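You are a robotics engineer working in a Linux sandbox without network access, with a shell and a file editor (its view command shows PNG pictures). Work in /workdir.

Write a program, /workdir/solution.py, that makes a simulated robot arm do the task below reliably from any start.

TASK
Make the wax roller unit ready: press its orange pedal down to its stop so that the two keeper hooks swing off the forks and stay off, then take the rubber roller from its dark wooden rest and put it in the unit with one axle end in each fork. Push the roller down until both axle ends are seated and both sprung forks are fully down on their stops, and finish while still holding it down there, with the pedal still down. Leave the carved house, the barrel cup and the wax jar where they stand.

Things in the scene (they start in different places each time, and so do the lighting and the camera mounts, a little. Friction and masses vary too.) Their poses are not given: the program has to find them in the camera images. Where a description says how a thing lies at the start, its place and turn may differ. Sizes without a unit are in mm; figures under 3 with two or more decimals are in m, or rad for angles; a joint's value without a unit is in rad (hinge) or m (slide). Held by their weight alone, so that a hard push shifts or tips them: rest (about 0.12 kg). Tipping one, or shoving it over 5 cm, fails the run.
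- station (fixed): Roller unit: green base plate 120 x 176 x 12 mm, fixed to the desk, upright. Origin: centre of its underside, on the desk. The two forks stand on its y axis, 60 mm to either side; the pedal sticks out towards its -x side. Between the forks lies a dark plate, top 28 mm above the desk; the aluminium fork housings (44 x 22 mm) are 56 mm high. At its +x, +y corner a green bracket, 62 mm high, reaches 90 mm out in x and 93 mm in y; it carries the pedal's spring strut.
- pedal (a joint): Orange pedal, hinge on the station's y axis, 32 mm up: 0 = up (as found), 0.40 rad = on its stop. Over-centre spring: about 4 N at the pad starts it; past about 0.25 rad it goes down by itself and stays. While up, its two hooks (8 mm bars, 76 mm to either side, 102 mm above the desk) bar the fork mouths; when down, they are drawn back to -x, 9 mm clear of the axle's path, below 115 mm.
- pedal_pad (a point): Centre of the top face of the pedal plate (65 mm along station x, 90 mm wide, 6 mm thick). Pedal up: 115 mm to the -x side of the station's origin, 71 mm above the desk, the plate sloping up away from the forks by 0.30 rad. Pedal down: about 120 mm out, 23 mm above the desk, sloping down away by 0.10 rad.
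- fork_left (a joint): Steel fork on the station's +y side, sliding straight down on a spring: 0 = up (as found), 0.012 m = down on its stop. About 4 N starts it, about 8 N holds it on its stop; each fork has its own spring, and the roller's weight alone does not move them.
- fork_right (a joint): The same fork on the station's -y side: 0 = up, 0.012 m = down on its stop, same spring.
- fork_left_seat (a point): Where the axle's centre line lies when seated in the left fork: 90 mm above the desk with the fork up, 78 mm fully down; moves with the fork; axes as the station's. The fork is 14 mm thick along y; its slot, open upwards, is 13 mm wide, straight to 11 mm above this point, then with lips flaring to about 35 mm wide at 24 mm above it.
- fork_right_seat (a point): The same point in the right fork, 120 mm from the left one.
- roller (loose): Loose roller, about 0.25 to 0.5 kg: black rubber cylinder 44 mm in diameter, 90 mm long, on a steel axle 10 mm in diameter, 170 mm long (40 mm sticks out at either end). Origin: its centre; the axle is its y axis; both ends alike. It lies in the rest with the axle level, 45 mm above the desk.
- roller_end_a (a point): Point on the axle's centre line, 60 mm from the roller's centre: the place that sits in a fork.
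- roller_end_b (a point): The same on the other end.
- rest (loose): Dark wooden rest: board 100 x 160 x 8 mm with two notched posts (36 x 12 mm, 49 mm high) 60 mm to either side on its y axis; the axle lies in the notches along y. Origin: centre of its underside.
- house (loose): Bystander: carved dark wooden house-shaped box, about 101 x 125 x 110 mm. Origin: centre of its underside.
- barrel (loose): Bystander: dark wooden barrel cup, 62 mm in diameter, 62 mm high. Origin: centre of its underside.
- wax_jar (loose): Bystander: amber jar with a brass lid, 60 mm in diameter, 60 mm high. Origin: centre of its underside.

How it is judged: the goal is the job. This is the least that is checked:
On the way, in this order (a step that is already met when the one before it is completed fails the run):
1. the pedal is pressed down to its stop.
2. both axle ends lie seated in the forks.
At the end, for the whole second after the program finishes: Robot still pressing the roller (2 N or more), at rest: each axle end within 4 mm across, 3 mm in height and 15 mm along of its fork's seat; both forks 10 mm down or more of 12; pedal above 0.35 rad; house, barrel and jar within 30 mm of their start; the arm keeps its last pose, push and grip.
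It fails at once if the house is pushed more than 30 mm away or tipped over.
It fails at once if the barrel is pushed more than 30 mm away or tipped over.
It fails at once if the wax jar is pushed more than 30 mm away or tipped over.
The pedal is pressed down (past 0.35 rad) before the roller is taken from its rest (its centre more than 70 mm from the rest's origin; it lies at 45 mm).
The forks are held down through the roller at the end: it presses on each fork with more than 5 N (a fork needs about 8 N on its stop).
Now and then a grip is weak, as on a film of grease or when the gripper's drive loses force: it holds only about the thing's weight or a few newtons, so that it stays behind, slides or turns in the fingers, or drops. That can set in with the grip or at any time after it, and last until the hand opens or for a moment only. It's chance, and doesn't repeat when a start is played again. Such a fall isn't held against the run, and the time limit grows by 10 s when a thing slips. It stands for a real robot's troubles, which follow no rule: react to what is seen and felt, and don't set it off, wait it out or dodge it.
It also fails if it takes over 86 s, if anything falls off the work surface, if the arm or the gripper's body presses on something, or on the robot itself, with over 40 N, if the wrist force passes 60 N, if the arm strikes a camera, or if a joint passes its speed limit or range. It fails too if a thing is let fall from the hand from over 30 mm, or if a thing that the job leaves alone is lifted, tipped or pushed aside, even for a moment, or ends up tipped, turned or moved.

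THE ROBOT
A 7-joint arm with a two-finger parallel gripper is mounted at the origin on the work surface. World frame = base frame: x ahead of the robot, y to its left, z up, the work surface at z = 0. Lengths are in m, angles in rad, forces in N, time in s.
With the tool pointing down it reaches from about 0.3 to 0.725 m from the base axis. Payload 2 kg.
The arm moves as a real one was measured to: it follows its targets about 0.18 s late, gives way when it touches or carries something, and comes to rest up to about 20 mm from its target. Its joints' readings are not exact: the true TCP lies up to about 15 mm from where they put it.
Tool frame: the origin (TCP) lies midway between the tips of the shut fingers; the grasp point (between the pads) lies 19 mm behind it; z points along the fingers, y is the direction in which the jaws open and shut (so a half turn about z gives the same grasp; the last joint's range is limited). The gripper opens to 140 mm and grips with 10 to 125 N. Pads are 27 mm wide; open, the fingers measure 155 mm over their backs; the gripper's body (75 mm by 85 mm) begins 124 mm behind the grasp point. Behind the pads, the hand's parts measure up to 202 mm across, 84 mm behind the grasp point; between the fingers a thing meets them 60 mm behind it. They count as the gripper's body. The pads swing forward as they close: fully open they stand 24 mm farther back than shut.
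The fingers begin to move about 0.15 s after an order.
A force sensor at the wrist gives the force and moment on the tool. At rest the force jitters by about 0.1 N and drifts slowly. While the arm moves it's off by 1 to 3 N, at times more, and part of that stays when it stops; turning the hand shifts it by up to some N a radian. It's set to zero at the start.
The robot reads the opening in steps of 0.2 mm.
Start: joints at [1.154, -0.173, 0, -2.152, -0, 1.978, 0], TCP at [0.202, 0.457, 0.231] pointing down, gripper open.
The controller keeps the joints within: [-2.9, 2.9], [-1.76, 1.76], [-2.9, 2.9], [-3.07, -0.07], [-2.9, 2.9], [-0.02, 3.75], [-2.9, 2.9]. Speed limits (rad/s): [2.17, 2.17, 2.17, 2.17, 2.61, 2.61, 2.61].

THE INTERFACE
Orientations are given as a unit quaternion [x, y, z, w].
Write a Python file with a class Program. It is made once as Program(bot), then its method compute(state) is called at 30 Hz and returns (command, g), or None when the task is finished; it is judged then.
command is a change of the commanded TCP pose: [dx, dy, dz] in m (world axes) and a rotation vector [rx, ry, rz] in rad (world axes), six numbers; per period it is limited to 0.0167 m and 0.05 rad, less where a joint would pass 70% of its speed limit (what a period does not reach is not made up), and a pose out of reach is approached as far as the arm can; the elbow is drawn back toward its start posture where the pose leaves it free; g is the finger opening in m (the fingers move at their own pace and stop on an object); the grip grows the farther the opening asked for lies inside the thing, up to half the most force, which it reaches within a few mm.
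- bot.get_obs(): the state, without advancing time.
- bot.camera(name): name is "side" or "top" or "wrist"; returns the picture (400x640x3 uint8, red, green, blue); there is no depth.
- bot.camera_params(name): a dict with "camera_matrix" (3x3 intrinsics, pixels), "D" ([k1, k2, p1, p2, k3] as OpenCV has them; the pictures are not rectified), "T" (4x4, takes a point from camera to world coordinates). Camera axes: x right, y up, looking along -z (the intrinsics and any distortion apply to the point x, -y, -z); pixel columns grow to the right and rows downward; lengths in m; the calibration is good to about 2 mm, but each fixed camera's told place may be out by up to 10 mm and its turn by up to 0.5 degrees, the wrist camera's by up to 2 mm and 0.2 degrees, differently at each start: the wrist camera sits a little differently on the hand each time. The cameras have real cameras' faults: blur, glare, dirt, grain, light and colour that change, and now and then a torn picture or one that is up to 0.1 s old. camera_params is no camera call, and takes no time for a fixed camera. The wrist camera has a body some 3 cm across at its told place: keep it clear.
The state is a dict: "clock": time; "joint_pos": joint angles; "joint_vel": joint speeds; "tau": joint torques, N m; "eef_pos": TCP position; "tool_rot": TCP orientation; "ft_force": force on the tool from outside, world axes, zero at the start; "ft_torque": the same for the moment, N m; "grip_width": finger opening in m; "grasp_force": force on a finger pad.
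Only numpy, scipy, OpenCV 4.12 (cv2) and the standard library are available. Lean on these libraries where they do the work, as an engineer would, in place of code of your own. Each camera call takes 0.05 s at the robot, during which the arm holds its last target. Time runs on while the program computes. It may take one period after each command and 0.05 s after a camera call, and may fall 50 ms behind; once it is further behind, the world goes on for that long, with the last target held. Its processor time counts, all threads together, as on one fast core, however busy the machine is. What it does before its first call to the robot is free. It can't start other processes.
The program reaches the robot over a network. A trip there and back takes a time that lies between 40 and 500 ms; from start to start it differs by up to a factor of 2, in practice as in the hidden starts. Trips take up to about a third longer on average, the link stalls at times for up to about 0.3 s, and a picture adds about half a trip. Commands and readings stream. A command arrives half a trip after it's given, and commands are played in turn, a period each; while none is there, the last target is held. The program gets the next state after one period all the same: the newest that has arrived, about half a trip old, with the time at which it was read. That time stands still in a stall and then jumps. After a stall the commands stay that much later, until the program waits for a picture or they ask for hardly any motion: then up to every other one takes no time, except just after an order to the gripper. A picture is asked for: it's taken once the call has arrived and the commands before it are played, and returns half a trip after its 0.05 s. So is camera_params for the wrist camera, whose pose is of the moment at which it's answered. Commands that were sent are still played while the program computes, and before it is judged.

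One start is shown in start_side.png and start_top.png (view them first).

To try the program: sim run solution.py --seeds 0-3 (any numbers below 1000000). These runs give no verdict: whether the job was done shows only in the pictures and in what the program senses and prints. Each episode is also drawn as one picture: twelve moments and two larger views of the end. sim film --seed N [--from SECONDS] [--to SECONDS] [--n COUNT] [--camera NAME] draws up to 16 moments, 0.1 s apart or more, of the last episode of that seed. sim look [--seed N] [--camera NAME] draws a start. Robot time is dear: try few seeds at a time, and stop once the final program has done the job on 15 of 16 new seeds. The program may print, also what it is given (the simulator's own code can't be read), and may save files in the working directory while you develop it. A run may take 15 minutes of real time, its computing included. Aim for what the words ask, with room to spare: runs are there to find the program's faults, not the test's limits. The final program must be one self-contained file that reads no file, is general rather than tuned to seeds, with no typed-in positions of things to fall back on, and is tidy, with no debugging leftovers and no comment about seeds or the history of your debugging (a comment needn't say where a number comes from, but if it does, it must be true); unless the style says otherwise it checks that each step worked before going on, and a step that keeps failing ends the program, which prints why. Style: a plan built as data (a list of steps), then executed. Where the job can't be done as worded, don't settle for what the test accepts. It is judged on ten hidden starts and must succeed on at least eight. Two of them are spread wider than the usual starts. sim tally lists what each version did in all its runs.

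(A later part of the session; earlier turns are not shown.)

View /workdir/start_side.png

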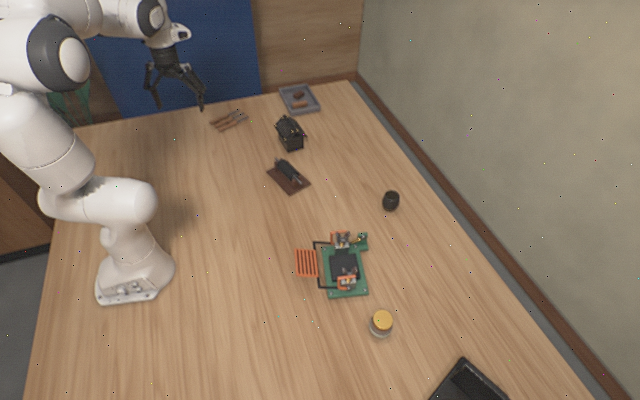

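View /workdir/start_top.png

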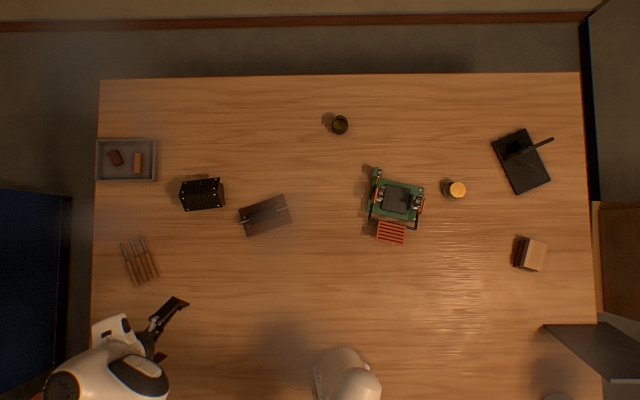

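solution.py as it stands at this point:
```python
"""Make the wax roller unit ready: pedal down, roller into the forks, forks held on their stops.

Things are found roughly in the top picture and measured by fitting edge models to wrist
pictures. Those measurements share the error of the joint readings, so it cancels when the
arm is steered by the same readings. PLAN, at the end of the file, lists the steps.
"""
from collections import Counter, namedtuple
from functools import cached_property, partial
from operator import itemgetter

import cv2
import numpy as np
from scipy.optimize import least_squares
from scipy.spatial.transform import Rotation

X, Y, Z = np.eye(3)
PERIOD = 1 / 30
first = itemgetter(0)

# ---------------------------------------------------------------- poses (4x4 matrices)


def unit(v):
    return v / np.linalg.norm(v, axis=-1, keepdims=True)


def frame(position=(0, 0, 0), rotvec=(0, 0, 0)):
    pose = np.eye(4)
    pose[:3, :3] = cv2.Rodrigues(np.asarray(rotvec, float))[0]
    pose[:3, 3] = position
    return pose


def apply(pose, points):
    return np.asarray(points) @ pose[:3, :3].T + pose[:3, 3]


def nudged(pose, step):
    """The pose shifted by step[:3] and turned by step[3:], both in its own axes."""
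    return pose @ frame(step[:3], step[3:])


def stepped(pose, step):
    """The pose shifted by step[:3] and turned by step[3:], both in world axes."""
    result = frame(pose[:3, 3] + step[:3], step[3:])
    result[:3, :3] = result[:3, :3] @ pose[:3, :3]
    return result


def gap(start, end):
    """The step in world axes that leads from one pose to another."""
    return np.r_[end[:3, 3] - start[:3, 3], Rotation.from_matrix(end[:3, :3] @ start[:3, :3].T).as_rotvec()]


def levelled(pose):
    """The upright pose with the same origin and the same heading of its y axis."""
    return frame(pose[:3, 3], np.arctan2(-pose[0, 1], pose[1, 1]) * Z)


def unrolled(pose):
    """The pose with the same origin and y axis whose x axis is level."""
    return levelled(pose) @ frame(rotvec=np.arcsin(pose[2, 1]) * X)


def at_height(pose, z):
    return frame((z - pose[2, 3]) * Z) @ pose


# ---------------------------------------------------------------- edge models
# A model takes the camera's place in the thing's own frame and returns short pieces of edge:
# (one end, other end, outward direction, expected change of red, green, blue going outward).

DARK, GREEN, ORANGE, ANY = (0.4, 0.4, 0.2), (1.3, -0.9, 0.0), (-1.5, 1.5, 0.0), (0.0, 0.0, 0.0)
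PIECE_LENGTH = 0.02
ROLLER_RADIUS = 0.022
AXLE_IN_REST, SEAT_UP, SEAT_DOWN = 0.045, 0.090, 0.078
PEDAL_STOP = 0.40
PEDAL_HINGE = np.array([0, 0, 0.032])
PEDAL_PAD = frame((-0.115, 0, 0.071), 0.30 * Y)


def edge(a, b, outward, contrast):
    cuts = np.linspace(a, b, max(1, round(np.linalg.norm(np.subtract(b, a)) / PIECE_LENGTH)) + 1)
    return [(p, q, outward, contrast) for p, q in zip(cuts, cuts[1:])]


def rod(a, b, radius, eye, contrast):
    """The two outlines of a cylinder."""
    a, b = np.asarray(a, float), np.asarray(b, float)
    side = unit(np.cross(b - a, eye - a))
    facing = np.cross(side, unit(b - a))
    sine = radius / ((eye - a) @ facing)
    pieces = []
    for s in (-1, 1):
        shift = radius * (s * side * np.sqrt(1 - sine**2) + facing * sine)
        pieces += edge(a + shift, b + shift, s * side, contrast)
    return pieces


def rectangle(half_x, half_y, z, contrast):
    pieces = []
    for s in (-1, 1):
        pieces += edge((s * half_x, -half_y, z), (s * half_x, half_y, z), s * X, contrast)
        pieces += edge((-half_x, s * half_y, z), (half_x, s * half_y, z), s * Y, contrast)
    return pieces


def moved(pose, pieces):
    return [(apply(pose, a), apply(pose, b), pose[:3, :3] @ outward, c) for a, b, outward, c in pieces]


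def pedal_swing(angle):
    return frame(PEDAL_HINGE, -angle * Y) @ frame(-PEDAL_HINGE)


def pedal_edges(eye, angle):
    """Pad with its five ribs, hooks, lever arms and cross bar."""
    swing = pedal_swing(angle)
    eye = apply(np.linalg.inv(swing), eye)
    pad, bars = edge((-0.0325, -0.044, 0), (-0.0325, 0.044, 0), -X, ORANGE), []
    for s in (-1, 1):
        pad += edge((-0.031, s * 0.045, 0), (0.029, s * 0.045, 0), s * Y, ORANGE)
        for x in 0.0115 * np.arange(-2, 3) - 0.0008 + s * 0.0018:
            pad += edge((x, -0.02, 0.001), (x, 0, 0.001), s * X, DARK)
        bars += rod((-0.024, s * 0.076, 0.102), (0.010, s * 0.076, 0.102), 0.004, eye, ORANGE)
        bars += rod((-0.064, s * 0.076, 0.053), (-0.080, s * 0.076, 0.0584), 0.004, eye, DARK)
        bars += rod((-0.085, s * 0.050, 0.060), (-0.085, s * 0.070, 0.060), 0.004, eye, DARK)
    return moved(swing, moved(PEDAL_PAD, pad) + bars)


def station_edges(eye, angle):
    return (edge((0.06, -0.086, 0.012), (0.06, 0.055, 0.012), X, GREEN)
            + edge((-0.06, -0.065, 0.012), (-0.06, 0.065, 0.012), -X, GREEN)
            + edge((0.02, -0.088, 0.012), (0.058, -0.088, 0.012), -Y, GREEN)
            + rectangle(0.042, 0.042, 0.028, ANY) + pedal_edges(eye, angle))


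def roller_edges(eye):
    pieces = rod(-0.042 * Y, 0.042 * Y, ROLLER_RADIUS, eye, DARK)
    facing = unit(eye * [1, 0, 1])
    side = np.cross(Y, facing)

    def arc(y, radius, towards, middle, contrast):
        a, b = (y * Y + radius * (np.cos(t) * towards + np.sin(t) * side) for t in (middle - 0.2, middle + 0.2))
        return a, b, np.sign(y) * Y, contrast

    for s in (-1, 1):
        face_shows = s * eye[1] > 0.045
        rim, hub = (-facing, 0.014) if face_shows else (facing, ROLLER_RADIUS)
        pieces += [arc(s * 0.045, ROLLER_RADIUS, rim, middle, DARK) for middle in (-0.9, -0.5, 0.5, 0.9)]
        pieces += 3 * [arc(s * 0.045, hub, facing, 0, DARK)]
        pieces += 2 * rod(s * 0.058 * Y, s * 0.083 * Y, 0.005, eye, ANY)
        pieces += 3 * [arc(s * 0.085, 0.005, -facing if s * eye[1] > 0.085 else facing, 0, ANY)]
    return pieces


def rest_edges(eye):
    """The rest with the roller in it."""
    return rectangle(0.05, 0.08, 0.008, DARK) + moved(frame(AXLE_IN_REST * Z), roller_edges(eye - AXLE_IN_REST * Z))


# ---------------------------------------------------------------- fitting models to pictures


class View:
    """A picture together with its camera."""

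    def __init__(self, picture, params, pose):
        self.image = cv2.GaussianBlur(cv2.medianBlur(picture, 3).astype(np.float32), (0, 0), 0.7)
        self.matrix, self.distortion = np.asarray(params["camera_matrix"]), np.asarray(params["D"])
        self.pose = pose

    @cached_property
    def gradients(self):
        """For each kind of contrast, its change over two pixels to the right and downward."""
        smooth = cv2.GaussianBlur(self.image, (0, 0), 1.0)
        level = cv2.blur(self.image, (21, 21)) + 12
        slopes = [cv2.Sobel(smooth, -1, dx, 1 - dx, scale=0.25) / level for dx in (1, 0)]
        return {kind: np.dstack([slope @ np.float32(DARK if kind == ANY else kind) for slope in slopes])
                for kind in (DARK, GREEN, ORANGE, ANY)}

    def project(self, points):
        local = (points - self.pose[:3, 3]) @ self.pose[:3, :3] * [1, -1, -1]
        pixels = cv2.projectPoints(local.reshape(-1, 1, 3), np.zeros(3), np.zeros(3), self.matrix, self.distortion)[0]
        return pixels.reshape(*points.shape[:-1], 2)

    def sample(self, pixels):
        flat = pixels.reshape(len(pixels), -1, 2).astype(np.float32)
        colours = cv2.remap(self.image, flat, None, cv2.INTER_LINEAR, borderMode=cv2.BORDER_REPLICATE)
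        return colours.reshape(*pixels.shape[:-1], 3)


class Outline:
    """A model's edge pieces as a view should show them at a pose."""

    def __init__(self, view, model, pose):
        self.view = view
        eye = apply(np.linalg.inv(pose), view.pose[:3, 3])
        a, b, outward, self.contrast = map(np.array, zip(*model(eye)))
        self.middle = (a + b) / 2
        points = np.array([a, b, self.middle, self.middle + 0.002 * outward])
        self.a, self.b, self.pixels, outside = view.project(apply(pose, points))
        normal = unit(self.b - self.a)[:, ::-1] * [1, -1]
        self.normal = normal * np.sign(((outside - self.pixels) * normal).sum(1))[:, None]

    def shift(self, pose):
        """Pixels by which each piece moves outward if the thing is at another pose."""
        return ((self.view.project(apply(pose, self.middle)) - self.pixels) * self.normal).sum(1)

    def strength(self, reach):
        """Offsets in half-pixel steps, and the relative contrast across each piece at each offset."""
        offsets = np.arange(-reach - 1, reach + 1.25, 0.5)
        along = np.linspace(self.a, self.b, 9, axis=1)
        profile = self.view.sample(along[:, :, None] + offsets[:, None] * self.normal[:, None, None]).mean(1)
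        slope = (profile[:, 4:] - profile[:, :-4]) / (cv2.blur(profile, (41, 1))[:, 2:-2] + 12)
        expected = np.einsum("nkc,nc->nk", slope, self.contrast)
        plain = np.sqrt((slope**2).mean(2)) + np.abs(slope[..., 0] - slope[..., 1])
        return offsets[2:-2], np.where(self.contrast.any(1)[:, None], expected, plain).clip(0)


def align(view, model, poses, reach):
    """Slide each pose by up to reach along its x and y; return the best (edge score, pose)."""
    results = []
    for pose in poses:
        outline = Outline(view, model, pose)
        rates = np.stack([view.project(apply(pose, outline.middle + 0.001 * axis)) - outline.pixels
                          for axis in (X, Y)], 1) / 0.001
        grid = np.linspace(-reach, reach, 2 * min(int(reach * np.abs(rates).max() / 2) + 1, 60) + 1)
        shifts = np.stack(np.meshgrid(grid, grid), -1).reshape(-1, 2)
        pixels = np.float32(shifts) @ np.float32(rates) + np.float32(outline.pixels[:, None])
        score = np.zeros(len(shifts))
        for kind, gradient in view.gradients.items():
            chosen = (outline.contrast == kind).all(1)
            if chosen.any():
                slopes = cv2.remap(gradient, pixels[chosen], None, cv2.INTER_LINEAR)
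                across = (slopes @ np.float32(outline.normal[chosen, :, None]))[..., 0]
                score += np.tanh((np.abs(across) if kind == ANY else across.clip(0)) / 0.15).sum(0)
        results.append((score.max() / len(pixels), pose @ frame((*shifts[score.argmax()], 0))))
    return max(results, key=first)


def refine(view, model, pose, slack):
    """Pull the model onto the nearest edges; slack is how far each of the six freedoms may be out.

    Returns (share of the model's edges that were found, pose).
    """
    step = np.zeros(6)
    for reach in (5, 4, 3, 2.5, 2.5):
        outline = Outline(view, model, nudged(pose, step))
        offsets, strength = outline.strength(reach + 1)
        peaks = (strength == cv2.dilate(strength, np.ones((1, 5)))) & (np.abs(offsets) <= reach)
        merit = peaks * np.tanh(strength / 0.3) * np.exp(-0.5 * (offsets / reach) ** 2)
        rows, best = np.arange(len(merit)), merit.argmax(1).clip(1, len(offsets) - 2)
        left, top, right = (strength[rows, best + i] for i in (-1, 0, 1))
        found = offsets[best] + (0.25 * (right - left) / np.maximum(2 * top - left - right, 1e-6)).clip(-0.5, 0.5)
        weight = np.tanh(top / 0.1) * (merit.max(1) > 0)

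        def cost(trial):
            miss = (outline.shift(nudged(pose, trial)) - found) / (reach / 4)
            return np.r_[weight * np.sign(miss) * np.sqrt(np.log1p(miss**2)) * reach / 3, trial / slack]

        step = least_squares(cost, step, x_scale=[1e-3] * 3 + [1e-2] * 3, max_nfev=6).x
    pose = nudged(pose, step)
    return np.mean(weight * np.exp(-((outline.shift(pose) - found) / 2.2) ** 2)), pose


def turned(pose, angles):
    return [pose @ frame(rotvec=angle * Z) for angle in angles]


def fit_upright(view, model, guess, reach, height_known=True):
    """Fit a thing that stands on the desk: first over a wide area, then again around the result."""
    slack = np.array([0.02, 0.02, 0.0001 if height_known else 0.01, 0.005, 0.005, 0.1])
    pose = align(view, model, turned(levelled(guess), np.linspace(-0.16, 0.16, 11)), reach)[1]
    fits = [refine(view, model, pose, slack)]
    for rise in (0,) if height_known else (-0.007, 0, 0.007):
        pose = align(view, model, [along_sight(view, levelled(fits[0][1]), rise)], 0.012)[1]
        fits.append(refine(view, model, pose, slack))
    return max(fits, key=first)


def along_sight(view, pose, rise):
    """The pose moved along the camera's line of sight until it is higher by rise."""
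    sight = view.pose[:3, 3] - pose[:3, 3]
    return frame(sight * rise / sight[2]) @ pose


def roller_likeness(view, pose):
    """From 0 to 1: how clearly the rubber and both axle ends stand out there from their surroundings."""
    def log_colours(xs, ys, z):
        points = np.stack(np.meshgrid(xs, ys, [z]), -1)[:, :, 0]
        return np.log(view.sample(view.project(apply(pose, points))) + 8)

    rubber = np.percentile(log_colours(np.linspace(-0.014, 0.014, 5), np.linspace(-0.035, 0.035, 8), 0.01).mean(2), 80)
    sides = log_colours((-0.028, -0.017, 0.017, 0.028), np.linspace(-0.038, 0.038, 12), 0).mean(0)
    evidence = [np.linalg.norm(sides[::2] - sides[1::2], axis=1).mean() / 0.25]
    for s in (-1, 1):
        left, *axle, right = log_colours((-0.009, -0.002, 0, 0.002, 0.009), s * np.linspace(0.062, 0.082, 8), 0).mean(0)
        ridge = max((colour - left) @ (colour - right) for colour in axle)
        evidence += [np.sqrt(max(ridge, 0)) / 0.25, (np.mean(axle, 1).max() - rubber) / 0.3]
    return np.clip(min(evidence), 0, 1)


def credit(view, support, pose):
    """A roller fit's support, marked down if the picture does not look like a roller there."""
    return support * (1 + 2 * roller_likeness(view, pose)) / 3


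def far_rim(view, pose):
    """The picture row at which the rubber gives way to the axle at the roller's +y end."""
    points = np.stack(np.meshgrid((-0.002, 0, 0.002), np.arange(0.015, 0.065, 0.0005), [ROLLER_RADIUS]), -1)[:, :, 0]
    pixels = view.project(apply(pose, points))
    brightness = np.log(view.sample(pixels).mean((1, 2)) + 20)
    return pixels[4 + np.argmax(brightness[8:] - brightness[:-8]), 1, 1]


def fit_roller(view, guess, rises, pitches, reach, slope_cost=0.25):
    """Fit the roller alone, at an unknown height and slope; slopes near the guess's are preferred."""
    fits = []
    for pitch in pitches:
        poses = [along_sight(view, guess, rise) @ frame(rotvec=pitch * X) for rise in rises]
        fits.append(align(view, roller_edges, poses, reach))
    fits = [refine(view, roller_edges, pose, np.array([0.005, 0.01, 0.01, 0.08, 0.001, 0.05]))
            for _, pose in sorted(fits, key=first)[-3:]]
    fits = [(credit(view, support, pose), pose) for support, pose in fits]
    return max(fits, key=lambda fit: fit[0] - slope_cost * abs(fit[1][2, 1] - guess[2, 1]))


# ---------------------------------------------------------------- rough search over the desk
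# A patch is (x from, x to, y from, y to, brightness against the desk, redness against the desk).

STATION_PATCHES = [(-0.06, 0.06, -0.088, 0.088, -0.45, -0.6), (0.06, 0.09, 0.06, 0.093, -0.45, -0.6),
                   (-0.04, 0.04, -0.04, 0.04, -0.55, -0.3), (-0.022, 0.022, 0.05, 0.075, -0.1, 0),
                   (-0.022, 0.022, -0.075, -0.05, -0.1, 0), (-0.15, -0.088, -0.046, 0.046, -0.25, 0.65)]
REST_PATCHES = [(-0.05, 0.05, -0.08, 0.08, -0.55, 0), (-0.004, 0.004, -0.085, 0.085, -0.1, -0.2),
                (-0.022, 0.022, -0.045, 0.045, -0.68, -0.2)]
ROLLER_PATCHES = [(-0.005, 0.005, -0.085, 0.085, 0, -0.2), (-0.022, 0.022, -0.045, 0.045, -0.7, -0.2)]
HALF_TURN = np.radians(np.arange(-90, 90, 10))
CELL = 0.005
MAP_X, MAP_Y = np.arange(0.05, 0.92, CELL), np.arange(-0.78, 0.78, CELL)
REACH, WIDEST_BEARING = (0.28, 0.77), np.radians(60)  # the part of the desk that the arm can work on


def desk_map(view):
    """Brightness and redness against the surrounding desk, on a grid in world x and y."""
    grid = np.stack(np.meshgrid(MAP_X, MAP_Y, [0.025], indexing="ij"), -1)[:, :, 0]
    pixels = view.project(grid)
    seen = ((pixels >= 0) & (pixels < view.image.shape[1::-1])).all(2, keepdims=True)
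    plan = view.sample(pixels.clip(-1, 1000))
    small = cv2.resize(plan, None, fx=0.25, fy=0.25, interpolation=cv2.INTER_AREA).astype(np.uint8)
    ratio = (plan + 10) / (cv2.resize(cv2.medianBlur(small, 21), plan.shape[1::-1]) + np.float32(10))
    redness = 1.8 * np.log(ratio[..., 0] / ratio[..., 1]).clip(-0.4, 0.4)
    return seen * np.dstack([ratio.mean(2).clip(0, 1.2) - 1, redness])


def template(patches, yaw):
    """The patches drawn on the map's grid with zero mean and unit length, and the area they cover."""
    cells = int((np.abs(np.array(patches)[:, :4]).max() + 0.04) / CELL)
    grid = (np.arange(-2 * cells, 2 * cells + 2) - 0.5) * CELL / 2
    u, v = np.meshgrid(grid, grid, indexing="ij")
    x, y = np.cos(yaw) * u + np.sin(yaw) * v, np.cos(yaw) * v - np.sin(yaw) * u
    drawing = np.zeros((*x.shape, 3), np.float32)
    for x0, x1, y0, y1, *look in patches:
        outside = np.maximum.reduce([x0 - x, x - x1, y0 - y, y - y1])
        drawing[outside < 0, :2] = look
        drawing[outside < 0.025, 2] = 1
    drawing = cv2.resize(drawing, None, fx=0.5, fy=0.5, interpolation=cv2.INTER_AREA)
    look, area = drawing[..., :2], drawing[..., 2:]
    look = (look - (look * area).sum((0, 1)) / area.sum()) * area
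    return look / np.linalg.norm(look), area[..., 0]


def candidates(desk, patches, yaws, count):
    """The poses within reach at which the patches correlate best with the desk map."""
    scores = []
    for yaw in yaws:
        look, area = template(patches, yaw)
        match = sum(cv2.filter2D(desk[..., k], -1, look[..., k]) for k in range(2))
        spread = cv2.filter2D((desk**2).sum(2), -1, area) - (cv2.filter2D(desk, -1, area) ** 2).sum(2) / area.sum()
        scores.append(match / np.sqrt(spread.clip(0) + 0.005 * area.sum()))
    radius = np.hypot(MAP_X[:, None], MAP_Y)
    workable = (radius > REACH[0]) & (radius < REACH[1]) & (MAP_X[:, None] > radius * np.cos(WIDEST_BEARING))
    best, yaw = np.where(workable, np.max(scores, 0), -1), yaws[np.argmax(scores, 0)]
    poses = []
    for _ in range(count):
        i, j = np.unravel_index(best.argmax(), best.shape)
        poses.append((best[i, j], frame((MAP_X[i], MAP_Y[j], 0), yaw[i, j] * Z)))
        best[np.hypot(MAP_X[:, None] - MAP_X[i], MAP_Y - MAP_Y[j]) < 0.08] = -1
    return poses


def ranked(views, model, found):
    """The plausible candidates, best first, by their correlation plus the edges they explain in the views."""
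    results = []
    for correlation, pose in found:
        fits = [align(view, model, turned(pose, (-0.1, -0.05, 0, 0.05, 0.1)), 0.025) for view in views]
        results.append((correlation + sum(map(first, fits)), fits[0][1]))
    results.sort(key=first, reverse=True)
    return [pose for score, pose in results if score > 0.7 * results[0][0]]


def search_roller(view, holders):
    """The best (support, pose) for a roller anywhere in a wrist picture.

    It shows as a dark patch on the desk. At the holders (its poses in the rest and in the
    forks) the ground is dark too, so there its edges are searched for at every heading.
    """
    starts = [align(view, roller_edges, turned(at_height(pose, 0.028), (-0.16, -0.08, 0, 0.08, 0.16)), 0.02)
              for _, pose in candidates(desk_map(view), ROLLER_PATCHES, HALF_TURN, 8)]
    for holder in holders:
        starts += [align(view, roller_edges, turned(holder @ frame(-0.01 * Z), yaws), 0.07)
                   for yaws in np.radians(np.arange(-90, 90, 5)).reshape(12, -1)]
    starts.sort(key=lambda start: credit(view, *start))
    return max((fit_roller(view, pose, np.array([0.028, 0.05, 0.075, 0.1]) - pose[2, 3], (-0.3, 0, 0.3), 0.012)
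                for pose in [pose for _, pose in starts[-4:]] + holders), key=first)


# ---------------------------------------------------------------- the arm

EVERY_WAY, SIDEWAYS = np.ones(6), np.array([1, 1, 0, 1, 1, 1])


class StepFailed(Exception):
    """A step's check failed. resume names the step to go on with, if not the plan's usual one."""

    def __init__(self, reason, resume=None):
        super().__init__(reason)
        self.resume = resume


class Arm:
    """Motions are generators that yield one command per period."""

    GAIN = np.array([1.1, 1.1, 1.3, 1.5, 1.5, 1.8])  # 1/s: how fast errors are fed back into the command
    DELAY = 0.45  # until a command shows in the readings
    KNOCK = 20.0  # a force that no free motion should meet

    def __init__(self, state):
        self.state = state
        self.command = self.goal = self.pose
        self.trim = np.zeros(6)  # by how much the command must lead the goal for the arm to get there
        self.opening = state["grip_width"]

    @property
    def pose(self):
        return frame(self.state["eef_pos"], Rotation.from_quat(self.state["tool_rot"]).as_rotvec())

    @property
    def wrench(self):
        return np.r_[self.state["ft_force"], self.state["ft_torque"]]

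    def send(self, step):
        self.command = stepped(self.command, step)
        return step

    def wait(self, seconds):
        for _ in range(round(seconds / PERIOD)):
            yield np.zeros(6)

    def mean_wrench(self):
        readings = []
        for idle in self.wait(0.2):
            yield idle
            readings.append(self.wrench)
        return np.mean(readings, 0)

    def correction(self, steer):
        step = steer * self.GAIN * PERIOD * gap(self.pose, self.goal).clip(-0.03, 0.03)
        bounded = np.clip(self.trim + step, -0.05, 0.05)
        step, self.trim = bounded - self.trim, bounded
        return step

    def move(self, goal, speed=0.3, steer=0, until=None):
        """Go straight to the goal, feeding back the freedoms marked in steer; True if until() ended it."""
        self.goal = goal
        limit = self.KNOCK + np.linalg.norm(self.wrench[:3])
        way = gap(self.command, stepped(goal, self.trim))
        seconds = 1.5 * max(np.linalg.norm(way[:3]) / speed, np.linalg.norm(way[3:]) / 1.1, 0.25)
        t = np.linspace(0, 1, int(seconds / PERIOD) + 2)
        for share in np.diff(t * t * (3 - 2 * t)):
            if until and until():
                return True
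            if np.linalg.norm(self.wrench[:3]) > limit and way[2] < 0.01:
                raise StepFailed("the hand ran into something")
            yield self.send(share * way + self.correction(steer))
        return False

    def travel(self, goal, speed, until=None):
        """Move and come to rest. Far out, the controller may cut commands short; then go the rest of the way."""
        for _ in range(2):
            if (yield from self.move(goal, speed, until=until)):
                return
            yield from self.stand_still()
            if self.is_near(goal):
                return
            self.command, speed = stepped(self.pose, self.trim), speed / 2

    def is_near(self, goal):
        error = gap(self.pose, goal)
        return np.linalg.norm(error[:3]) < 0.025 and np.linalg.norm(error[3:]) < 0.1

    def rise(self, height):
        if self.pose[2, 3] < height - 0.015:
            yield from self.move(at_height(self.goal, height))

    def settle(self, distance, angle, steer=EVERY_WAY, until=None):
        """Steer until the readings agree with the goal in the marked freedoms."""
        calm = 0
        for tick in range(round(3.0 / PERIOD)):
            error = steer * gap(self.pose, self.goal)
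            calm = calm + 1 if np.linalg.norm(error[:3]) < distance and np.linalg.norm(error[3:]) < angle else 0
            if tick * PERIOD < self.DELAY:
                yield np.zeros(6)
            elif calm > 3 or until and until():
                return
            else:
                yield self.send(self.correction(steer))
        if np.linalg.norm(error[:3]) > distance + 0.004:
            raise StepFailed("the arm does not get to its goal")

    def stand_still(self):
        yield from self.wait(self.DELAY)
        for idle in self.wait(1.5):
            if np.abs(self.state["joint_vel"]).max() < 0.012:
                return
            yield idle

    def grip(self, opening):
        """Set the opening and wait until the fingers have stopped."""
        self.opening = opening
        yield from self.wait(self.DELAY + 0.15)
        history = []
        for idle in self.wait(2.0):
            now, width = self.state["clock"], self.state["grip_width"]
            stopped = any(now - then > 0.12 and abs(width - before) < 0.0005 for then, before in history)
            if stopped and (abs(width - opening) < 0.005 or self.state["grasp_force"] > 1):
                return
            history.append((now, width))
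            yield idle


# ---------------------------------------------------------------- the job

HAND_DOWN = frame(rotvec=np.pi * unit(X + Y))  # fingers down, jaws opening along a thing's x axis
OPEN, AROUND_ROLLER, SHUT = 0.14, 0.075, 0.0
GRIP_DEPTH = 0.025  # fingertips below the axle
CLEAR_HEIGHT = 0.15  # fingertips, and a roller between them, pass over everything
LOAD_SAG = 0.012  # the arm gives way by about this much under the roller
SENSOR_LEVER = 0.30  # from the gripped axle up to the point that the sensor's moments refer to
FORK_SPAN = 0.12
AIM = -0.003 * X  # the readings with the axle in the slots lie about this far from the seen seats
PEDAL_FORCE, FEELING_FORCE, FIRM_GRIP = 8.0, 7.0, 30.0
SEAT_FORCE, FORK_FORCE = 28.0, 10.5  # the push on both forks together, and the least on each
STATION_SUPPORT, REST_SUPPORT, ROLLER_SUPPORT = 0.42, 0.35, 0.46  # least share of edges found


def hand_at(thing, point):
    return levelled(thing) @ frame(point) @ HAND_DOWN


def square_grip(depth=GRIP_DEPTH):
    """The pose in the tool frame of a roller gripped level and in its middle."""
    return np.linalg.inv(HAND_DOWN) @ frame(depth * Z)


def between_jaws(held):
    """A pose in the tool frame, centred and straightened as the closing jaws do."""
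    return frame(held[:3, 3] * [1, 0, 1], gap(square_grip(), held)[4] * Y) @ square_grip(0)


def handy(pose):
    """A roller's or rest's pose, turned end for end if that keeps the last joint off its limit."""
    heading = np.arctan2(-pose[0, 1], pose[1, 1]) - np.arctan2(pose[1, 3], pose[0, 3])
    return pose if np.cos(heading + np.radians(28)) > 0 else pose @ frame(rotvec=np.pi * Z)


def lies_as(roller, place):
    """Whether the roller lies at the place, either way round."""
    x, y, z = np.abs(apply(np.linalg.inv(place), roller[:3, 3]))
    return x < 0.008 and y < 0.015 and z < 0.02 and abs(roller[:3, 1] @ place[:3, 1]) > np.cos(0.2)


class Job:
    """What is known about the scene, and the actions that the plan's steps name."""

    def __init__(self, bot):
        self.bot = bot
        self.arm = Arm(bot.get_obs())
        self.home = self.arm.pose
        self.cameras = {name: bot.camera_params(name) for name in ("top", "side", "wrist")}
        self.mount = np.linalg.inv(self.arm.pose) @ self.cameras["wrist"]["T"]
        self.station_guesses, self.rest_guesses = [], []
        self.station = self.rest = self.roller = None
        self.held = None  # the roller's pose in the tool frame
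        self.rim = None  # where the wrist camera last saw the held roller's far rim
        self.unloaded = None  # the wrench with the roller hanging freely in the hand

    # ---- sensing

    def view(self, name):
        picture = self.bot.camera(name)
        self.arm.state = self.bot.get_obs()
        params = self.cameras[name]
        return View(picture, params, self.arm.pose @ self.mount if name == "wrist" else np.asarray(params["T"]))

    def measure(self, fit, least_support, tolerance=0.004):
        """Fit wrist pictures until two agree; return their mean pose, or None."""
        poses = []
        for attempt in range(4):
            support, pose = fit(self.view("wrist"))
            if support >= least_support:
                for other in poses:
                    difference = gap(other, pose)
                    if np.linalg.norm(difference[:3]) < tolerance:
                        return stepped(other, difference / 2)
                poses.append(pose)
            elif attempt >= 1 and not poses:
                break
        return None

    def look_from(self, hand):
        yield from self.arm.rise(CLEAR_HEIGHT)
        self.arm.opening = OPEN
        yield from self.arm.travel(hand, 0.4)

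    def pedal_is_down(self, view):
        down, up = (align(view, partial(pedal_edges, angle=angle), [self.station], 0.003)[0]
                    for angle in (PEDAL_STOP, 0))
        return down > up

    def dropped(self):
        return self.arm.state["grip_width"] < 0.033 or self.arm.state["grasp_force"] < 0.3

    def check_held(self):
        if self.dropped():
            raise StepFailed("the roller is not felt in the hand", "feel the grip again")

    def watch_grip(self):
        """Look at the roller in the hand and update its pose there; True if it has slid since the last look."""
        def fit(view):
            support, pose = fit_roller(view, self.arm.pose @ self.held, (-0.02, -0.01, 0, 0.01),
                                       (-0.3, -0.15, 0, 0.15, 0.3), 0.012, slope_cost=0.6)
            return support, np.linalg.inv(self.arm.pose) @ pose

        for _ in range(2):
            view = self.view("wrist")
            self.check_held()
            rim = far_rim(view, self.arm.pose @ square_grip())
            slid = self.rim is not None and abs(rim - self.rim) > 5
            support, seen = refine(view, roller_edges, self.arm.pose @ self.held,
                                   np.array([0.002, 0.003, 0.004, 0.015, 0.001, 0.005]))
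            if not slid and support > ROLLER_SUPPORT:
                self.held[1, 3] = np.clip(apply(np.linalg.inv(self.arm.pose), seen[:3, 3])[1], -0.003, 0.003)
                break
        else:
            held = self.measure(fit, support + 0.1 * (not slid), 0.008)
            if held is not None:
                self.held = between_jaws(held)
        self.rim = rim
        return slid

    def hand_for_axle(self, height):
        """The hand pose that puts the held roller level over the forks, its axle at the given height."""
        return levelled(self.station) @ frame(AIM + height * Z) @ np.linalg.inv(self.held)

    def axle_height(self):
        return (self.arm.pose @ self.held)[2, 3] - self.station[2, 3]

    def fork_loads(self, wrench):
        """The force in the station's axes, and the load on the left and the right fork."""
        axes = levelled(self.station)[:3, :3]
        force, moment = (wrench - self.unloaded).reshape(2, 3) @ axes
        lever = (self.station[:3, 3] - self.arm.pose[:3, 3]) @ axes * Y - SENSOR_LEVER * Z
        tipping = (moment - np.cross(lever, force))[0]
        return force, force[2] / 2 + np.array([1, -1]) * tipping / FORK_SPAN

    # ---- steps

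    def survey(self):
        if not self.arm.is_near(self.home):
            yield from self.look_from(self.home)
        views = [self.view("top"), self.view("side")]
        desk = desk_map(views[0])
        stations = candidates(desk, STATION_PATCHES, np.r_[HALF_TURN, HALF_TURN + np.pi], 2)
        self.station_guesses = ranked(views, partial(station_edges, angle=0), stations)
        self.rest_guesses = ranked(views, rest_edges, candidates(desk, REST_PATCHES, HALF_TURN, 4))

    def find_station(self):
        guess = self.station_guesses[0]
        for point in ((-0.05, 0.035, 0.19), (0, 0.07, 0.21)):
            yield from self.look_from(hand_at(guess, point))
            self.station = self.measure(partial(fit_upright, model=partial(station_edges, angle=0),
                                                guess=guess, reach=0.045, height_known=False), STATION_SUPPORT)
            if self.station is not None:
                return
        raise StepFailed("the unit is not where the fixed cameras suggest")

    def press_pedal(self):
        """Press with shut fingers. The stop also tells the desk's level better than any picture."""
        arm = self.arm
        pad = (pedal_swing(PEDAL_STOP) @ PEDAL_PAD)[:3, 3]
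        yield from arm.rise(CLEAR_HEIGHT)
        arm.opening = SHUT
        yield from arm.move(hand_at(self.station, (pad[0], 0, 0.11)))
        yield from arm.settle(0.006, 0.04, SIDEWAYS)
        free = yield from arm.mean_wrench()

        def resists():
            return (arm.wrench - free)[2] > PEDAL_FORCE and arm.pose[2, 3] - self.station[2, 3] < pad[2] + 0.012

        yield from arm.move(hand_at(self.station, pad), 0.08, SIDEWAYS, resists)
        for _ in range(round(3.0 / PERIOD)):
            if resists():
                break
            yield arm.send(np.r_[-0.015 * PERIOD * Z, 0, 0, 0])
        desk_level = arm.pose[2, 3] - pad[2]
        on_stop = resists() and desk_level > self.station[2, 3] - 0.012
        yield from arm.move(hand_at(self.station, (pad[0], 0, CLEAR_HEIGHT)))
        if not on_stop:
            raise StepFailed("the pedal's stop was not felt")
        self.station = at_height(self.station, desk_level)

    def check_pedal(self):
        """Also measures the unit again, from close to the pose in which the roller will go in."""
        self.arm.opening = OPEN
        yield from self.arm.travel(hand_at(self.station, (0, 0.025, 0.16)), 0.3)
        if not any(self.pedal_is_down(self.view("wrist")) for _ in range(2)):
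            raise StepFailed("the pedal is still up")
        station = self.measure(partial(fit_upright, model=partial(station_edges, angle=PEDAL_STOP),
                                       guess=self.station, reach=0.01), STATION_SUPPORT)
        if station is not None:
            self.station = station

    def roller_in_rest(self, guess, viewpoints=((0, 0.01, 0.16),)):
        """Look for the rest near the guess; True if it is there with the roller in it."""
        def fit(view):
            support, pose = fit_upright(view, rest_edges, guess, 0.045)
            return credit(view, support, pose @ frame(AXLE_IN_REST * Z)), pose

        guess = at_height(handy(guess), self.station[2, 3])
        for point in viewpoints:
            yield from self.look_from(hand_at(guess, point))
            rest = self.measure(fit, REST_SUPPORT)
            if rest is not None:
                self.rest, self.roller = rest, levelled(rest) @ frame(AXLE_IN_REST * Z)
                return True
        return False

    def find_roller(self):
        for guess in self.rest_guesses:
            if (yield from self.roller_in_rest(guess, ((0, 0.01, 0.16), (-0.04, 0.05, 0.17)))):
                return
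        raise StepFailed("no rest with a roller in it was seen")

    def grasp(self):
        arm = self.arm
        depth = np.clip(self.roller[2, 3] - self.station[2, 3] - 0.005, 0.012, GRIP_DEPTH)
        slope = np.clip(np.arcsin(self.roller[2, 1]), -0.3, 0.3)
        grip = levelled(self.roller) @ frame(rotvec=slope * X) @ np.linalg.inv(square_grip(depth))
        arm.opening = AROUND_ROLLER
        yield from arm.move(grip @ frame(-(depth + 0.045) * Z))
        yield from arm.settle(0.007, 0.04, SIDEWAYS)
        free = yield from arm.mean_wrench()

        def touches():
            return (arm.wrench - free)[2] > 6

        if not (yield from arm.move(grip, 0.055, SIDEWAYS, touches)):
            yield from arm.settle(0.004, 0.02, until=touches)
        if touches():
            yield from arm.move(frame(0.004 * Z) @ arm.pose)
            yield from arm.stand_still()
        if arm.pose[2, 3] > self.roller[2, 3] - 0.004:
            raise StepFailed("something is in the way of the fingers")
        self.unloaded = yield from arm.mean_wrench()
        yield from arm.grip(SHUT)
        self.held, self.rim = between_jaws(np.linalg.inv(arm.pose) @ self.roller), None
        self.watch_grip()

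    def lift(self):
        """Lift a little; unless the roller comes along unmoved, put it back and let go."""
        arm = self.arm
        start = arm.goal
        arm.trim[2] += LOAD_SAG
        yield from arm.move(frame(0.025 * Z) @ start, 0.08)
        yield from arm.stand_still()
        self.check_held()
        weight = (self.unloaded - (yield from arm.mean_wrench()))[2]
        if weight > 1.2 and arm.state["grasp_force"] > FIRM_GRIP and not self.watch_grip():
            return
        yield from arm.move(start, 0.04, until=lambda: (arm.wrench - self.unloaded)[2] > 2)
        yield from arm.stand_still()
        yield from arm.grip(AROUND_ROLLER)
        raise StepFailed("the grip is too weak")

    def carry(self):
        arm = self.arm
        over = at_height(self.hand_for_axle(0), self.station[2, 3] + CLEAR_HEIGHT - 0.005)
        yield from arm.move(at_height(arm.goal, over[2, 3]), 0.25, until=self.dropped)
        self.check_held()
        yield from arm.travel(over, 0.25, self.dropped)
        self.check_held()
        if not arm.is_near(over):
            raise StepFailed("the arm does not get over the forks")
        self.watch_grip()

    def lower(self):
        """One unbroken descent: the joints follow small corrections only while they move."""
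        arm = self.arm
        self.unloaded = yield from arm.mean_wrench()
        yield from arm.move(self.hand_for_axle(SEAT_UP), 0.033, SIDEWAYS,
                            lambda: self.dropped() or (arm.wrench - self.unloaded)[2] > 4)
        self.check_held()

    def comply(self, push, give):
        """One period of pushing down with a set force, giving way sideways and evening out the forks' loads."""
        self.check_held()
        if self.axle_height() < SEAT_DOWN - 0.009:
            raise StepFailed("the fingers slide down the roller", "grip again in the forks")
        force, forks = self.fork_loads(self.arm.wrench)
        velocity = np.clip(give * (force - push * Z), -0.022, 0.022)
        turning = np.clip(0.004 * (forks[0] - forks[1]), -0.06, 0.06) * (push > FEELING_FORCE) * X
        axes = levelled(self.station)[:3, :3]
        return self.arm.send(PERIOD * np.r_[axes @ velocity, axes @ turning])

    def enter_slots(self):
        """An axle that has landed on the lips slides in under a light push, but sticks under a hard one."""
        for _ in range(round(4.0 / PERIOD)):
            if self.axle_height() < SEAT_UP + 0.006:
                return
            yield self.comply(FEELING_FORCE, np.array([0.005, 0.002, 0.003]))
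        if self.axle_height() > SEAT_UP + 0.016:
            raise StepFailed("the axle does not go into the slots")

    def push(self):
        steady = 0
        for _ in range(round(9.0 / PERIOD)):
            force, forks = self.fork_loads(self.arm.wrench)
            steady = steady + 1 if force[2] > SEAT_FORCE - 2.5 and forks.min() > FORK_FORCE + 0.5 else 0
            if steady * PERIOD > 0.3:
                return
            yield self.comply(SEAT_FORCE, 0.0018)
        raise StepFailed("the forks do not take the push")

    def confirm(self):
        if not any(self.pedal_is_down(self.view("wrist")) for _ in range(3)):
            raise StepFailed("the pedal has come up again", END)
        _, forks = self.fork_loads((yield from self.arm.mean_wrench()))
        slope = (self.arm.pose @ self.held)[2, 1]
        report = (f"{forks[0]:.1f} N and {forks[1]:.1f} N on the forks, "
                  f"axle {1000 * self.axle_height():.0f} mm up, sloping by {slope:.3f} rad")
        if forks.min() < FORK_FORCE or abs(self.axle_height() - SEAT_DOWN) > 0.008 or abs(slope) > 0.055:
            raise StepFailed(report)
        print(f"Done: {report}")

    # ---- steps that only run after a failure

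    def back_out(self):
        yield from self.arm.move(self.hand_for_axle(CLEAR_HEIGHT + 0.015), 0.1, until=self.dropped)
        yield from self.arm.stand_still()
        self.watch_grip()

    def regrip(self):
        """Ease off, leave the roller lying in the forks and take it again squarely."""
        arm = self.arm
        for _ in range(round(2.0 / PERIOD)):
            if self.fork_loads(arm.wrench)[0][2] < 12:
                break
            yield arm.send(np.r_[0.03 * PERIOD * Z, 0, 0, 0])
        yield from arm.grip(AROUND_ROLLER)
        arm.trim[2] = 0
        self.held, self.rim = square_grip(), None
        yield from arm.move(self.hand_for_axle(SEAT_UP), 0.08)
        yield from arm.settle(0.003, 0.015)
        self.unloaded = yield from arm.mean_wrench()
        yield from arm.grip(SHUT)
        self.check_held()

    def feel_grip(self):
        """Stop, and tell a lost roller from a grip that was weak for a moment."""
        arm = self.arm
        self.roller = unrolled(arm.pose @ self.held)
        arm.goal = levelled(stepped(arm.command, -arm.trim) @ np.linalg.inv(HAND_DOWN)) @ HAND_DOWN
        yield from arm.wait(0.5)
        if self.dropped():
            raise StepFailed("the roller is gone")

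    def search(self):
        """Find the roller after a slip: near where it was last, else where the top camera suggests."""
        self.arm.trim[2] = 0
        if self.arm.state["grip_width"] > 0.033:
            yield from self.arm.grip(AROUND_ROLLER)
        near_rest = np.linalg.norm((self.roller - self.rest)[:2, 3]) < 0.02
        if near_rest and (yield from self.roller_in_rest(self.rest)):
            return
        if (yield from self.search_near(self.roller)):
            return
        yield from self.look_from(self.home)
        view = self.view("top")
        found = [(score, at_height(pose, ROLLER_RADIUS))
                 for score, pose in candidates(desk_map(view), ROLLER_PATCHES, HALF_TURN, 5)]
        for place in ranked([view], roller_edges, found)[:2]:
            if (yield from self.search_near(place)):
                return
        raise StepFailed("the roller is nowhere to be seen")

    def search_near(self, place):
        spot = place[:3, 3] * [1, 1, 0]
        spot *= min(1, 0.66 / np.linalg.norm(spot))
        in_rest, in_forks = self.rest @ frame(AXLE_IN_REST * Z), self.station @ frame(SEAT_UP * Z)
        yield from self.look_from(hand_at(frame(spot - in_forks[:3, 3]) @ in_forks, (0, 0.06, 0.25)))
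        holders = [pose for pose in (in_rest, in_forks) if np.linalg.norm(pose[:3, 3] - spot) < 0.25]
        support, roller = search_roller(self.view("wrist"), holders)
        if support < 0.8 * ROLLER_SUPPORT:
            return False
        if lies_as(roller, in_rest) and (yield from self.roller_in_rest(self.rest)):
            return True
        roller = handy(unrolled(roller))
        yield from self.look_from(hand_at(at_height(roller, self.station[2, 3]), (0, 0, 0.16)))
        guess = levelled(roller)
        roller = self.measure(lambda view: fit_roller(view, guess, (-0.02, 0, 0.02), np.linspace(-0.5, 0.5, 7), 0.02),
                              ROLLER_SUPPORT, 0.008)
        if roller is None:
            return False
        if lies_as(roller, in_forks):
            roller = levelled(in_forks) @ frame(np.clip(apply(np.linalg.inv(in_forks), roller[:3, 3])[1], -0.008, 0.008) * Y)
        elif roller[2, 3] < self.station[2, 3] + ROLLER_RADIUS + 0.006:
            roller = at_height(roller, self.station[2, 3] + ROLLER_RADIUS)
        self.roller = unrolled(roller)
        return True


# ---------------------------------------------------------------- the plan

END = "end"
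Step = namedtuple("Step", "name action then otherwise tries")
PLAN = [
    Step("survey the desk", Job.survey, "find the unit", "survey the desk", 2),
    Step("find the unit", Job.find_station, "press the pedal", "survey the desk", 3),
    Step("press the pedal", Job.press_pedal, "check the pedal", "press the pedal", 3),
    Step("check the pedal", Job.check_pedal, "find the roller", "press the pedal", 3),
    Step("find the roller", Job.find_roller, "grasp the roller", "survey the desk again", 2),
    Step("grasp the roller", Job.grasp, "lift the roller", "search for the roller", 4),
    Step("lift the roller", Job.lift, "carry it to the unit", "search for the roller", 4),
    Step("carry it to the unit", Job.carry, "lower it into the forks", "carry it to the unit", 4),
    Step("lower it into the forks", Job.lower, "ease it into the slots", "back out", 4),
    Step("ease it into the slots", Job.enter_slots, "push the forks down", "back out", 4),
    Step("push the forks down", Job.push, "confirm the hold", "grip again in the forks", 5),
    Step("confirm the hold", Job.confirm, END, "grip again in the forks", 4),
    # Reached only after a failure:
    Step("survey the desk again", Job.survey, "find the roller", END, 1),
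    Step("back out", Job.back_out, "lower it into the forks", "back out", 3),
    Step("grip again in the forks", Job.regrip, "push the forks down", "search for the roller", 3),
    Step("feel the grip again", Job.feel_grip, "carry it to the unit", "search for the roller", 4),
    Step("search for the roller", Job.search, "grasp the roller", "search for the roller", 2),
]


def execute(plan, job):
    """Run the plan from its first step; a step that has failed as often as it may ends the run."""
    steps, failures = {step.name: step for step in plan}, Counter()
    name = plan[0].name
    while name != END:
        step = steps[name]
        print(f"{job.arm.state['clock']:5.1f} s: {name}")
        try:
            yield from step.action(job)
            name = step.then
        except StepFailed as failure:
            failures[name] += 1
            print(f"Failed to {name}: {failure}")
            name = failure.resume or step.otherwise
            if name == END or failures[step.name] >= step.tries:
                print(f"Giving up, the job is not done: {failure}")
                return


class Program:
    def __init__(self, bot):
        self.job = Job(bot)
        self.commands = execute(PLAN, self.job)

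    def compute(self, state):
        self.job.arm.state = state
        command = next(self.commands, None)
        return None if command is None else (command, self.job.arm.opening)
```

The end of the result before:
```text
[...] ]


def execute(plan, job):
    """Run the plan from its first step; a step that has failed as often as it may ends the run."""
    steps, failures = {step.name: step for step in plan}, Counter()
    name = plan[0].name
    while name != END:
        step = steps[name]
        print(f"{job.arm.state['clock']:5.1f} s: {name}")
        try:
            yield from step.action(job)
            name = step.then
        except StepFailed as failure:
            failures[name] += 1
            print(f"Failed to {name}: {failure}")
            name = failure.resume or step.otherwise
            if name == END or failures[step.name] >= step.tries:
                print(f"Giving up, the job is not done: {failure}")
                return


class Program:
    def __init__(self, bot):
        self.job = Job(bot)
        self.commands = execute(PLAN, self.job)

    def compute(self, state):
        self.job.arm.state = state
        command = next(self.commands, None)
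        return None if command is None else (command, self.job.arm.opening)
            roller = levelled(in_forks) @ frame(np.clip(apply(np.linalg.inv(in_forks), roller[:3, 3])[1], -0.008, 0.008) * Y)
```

```bash
cd /workdir; python3 - <<'E'
s=open('solution.py').read()
def rep(a,b):
    global s
    assert a in s,a; s=s.replace(a,b)
rep('''        weight = (self.unloaded - (yield from arm.mean_wrench()))[2]
        if weight > 1.2 and arm''','''        if arm''')
rep('''        velocity = np.clip(give * (force - push * Z), -0.022, 0.022)
''','''        in_contact = force[2] > 2
        velocity = np.clip(give * (force - push * Z), -0.022, 0.022) * [in_contact, in_contact, 1]
''')
rep('''            roller = levelled(in_forks) @ frame(np.clip(apply(np.linalg.inv(in_forks), roller[:3, 3])[1], -0.008, 0.008) * Y)
''','''            along = apply(np.linalg.inv(in_forks), roller[:3, 3])[1]
            roller = levelled(in_forks) @ frame(np.clip(along, -0.008, 0.008) * Y)
''')
rep("  # the wrench with the roller hanging freely in the hand","  # the wrench before the hand presses on anything")
rep('''        yield from arm.move(hand_at(self.station, (pad[0], 0, 0.11)))
''','''        yield from arm.move(hand_at(self.station, (pad[0], 0, 0.11)))
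''')
open('solution.py','w').write(s)
E
sim run solution.py --seeds 1000-1007
```

```text
seed 1000: ran (41.34 s, 1.72 s of it while the program computed)
  peaks (forces smoothed over 0.04 s; joint_speed as a share of its limit): {'wrist_N': 24.16, 'joint_speed': 0.47}
  printed:
      0.1 s: survey the desk
      0.8 s: find the unit
      6.1 s: press the pedal
     11.6 s: check the pedal
     14.6 s: find the roller
     19.3 s: grasp the roller
     24.2 s: lift the roller
     26.0 s: carry it to the unit
     31.7 s: lower it into the forks
     35.5 s: ease it into the slots
     36.2 s: push the forks down
     39.2 s: confirm the hold
    Done: 12.0 N and 14.4 N on the forks, axle 78 mm up, sloping by 0.045 rad
seed 1001: ran (42.08 s, 1.77 s of it while the program computed)
  peaks (forces smoothed over 0.04 s; joint_speed as a share of its limit): {'wrist_N': 23.78, 'joint_speed': 0.42}
  printed:
      0.1 s: survey the desk
      0.8 s: find the unit
      7.7 s: press the pedal
     12.7 s: check the pedal
     15.2 s: find the roller
     20.0 s: grasp the roller
     25.0 s: lift the roller
     26.6 s: carry it to the unit
     32.8 s: lower it into the forks
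     36.7 s: ease it into the slots
     36.9 s: push the forks down
     40.0 s: confirm the hold
    Done: 13.0 N and 14.6 N on the forks, axle 78 mm up, sloping by -0.012 rad
seed 1002: ran (40.75 s, 1.76 s of it while the program computed)
  peaks (forces smoothed over 0.04 s; joint_speed as a share of its limit): {'wrist_N': 24.17, 'joint_speed': 0.56}
  printed:
      0.1 s: survey the desk
      0.9 s: find the unit
      6.8 s: press the pedal
     12.2 s: check the pedal
     15.1 s: find the roller
     18.2 s: grasp the roller
     23.5 s: lift the roller
     25.1 s: carry it to the unit
     30.7 s: lower it into the forks
     34.5 s: ease it into the slots
     35.0 s: push the forks down
     38.5 s: confirm the hold
    Done: 13.3 N and 13.4 N on the forks, axle 80 mm up, sloping by 0.028 rad
seed 1003: ran (41.38 s, 1.77 s of it while the program computed)
  peaks (forces smoothed over 0.04 s; joint_speed as a share of its limit): {'wrist_N': 25.72, 'joint_speed': 0.42}
  printed:
      0.1 s: survey the desk
      0.8 s: find the unit
      7.4 s: press the pedal
     12.7 s: check the pedal
     15.2 s: find the roller
     19.9 s: grasp the roller
     24.7 s: lift the roller
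     26.3 s: carry it to the unit
     32.0 s: lower it into the forks
     35.9 s: ease it into the slots
     36.4 s: push the forks down
     39.3 s: confirm the hold
    Done: 16.0 N and 12.5 N on the forks, axle 79 mm up, sloping by -0.005 rad
seed 1004: ran (40.18 s, 1.8 s of it while the program computed)
  peaks (forces smoothed over 0.04 s; joint_speed as a share of its limit): {'wrist_N': 24.07, 'joint_speed': 0.5}
  printed:
      0.1 s: survey the desk
      0.6 s: find the unit
      6.8 s: press the pedal
     11.8 s: check the pedal
     14.2 s: find the roller
     18.8 s: grasp the roller
     23.5 s: lift the roller
     25.1 s: carry it to the unit
     30.6 s: lower it into the forks
     34.4 s: ease it into the slots
     34.8 s: push the forks down
     38.2 s: confirm the hold
    Done: 13.0 N and 13.3 N on the forks, axle 78 mm up, sloping by -0.018 rad
seed 1005: ran (40.91 s, 1.8 s of it while the program computed)
  peaks (forces smoothed over 0.04 s; joint_speed as a share of its limit): {'wrist_N': 26.63, 'joint_speed': 0.43}
  printed:
      0.1 s: survey the desk
      0.6 s: find the unit
      7.2 s: press the pedal
     12.1 s: check the pedal
     14.3 s: find the roller
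     18.8 s: grasp the roller
     23.9 s: lift the roller
     25.3 s: carry it to the unit
     31.1 s: lower it into the forks
     35.0 s: ease it into the slots
     35.7 s: push the forks down
     38.8 s: confirm the hold
    Done: 16.2 N and 12.0 N on the forks, axle 78 mm up, sloping by -0.007 rad
seed 1006: ran (35.65 s, 1.73 s of it while the program computed)
  peaks (forces smoothed over 0.04 s; joint_speed as a share of its limit): {'wrist_N': 23.8, 'joint_speed': 0.42}
  printed:
      0.1 s: survey the desk
      0.7 s: find the unit
      5.9 s: press the pedal
     10.8 s: check the pedal
     13.2 s: find the roller
     17.0 s: grasp the roller
     21.9 s: lift the roller
     23.5 s: carry it to the unit
     26.7 s: lower it into the forks
     30.5 s: ease it into the slots
     30.8 s: push the forks down
     33.6 s: confirm the hold
    Done: 13.7 N and 13.2 N on the forks, axle 78 mm up, sloping by 0.017 rad
seed 1007: ran (41.08 s, 1.72 s of it while the program computed)
  peaks (forces smoothed over 0.04 s; joint_speed as a share of its limit): {'wrist_N': 23.54, 'joint_speed': 0.41}
  printed:
      0.1 s: survey the desk
      0.7 s: find the unit
      5.7 s: press the pedal
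     10.8 s: check the pedal
     13.6 s: find the roller
     18.6 s: grasp the roller
     23.5 s: lift the roller
     25.5 s: carry it to the unit
     31.9 s: lower it into the forks
     35.7 s: ease it into the slots
     35.8 s: push the forks down
     39.0 s: confirm the hold
    Done: 13.3 N and 14.0 N on the forks, axle 78 mm up, sloping by 0.021 rad
seed 1000 drawn, picture: /workdir/pics/film_38_1000.png
seed 1001 drawn, picture: /workdir/pics/film_38_1001.png
seed 1002 drawn, picture: /workdir/pics/film_38_1002.png
seed 1003 drawn, picture: /workdir/pics/film_38_1003.png
seed 1004 drawn, picture: /workdir/pics/film_38_1004.png
seed 1005 drawn, picture: /workdir/pics/film_38_1005.png
seed 1006 drawn, picture: /workdir/pics/film_38_1006.png
seed 1007 drawn, picture: /workdir/pics/film_38_1007.png
8 run
```

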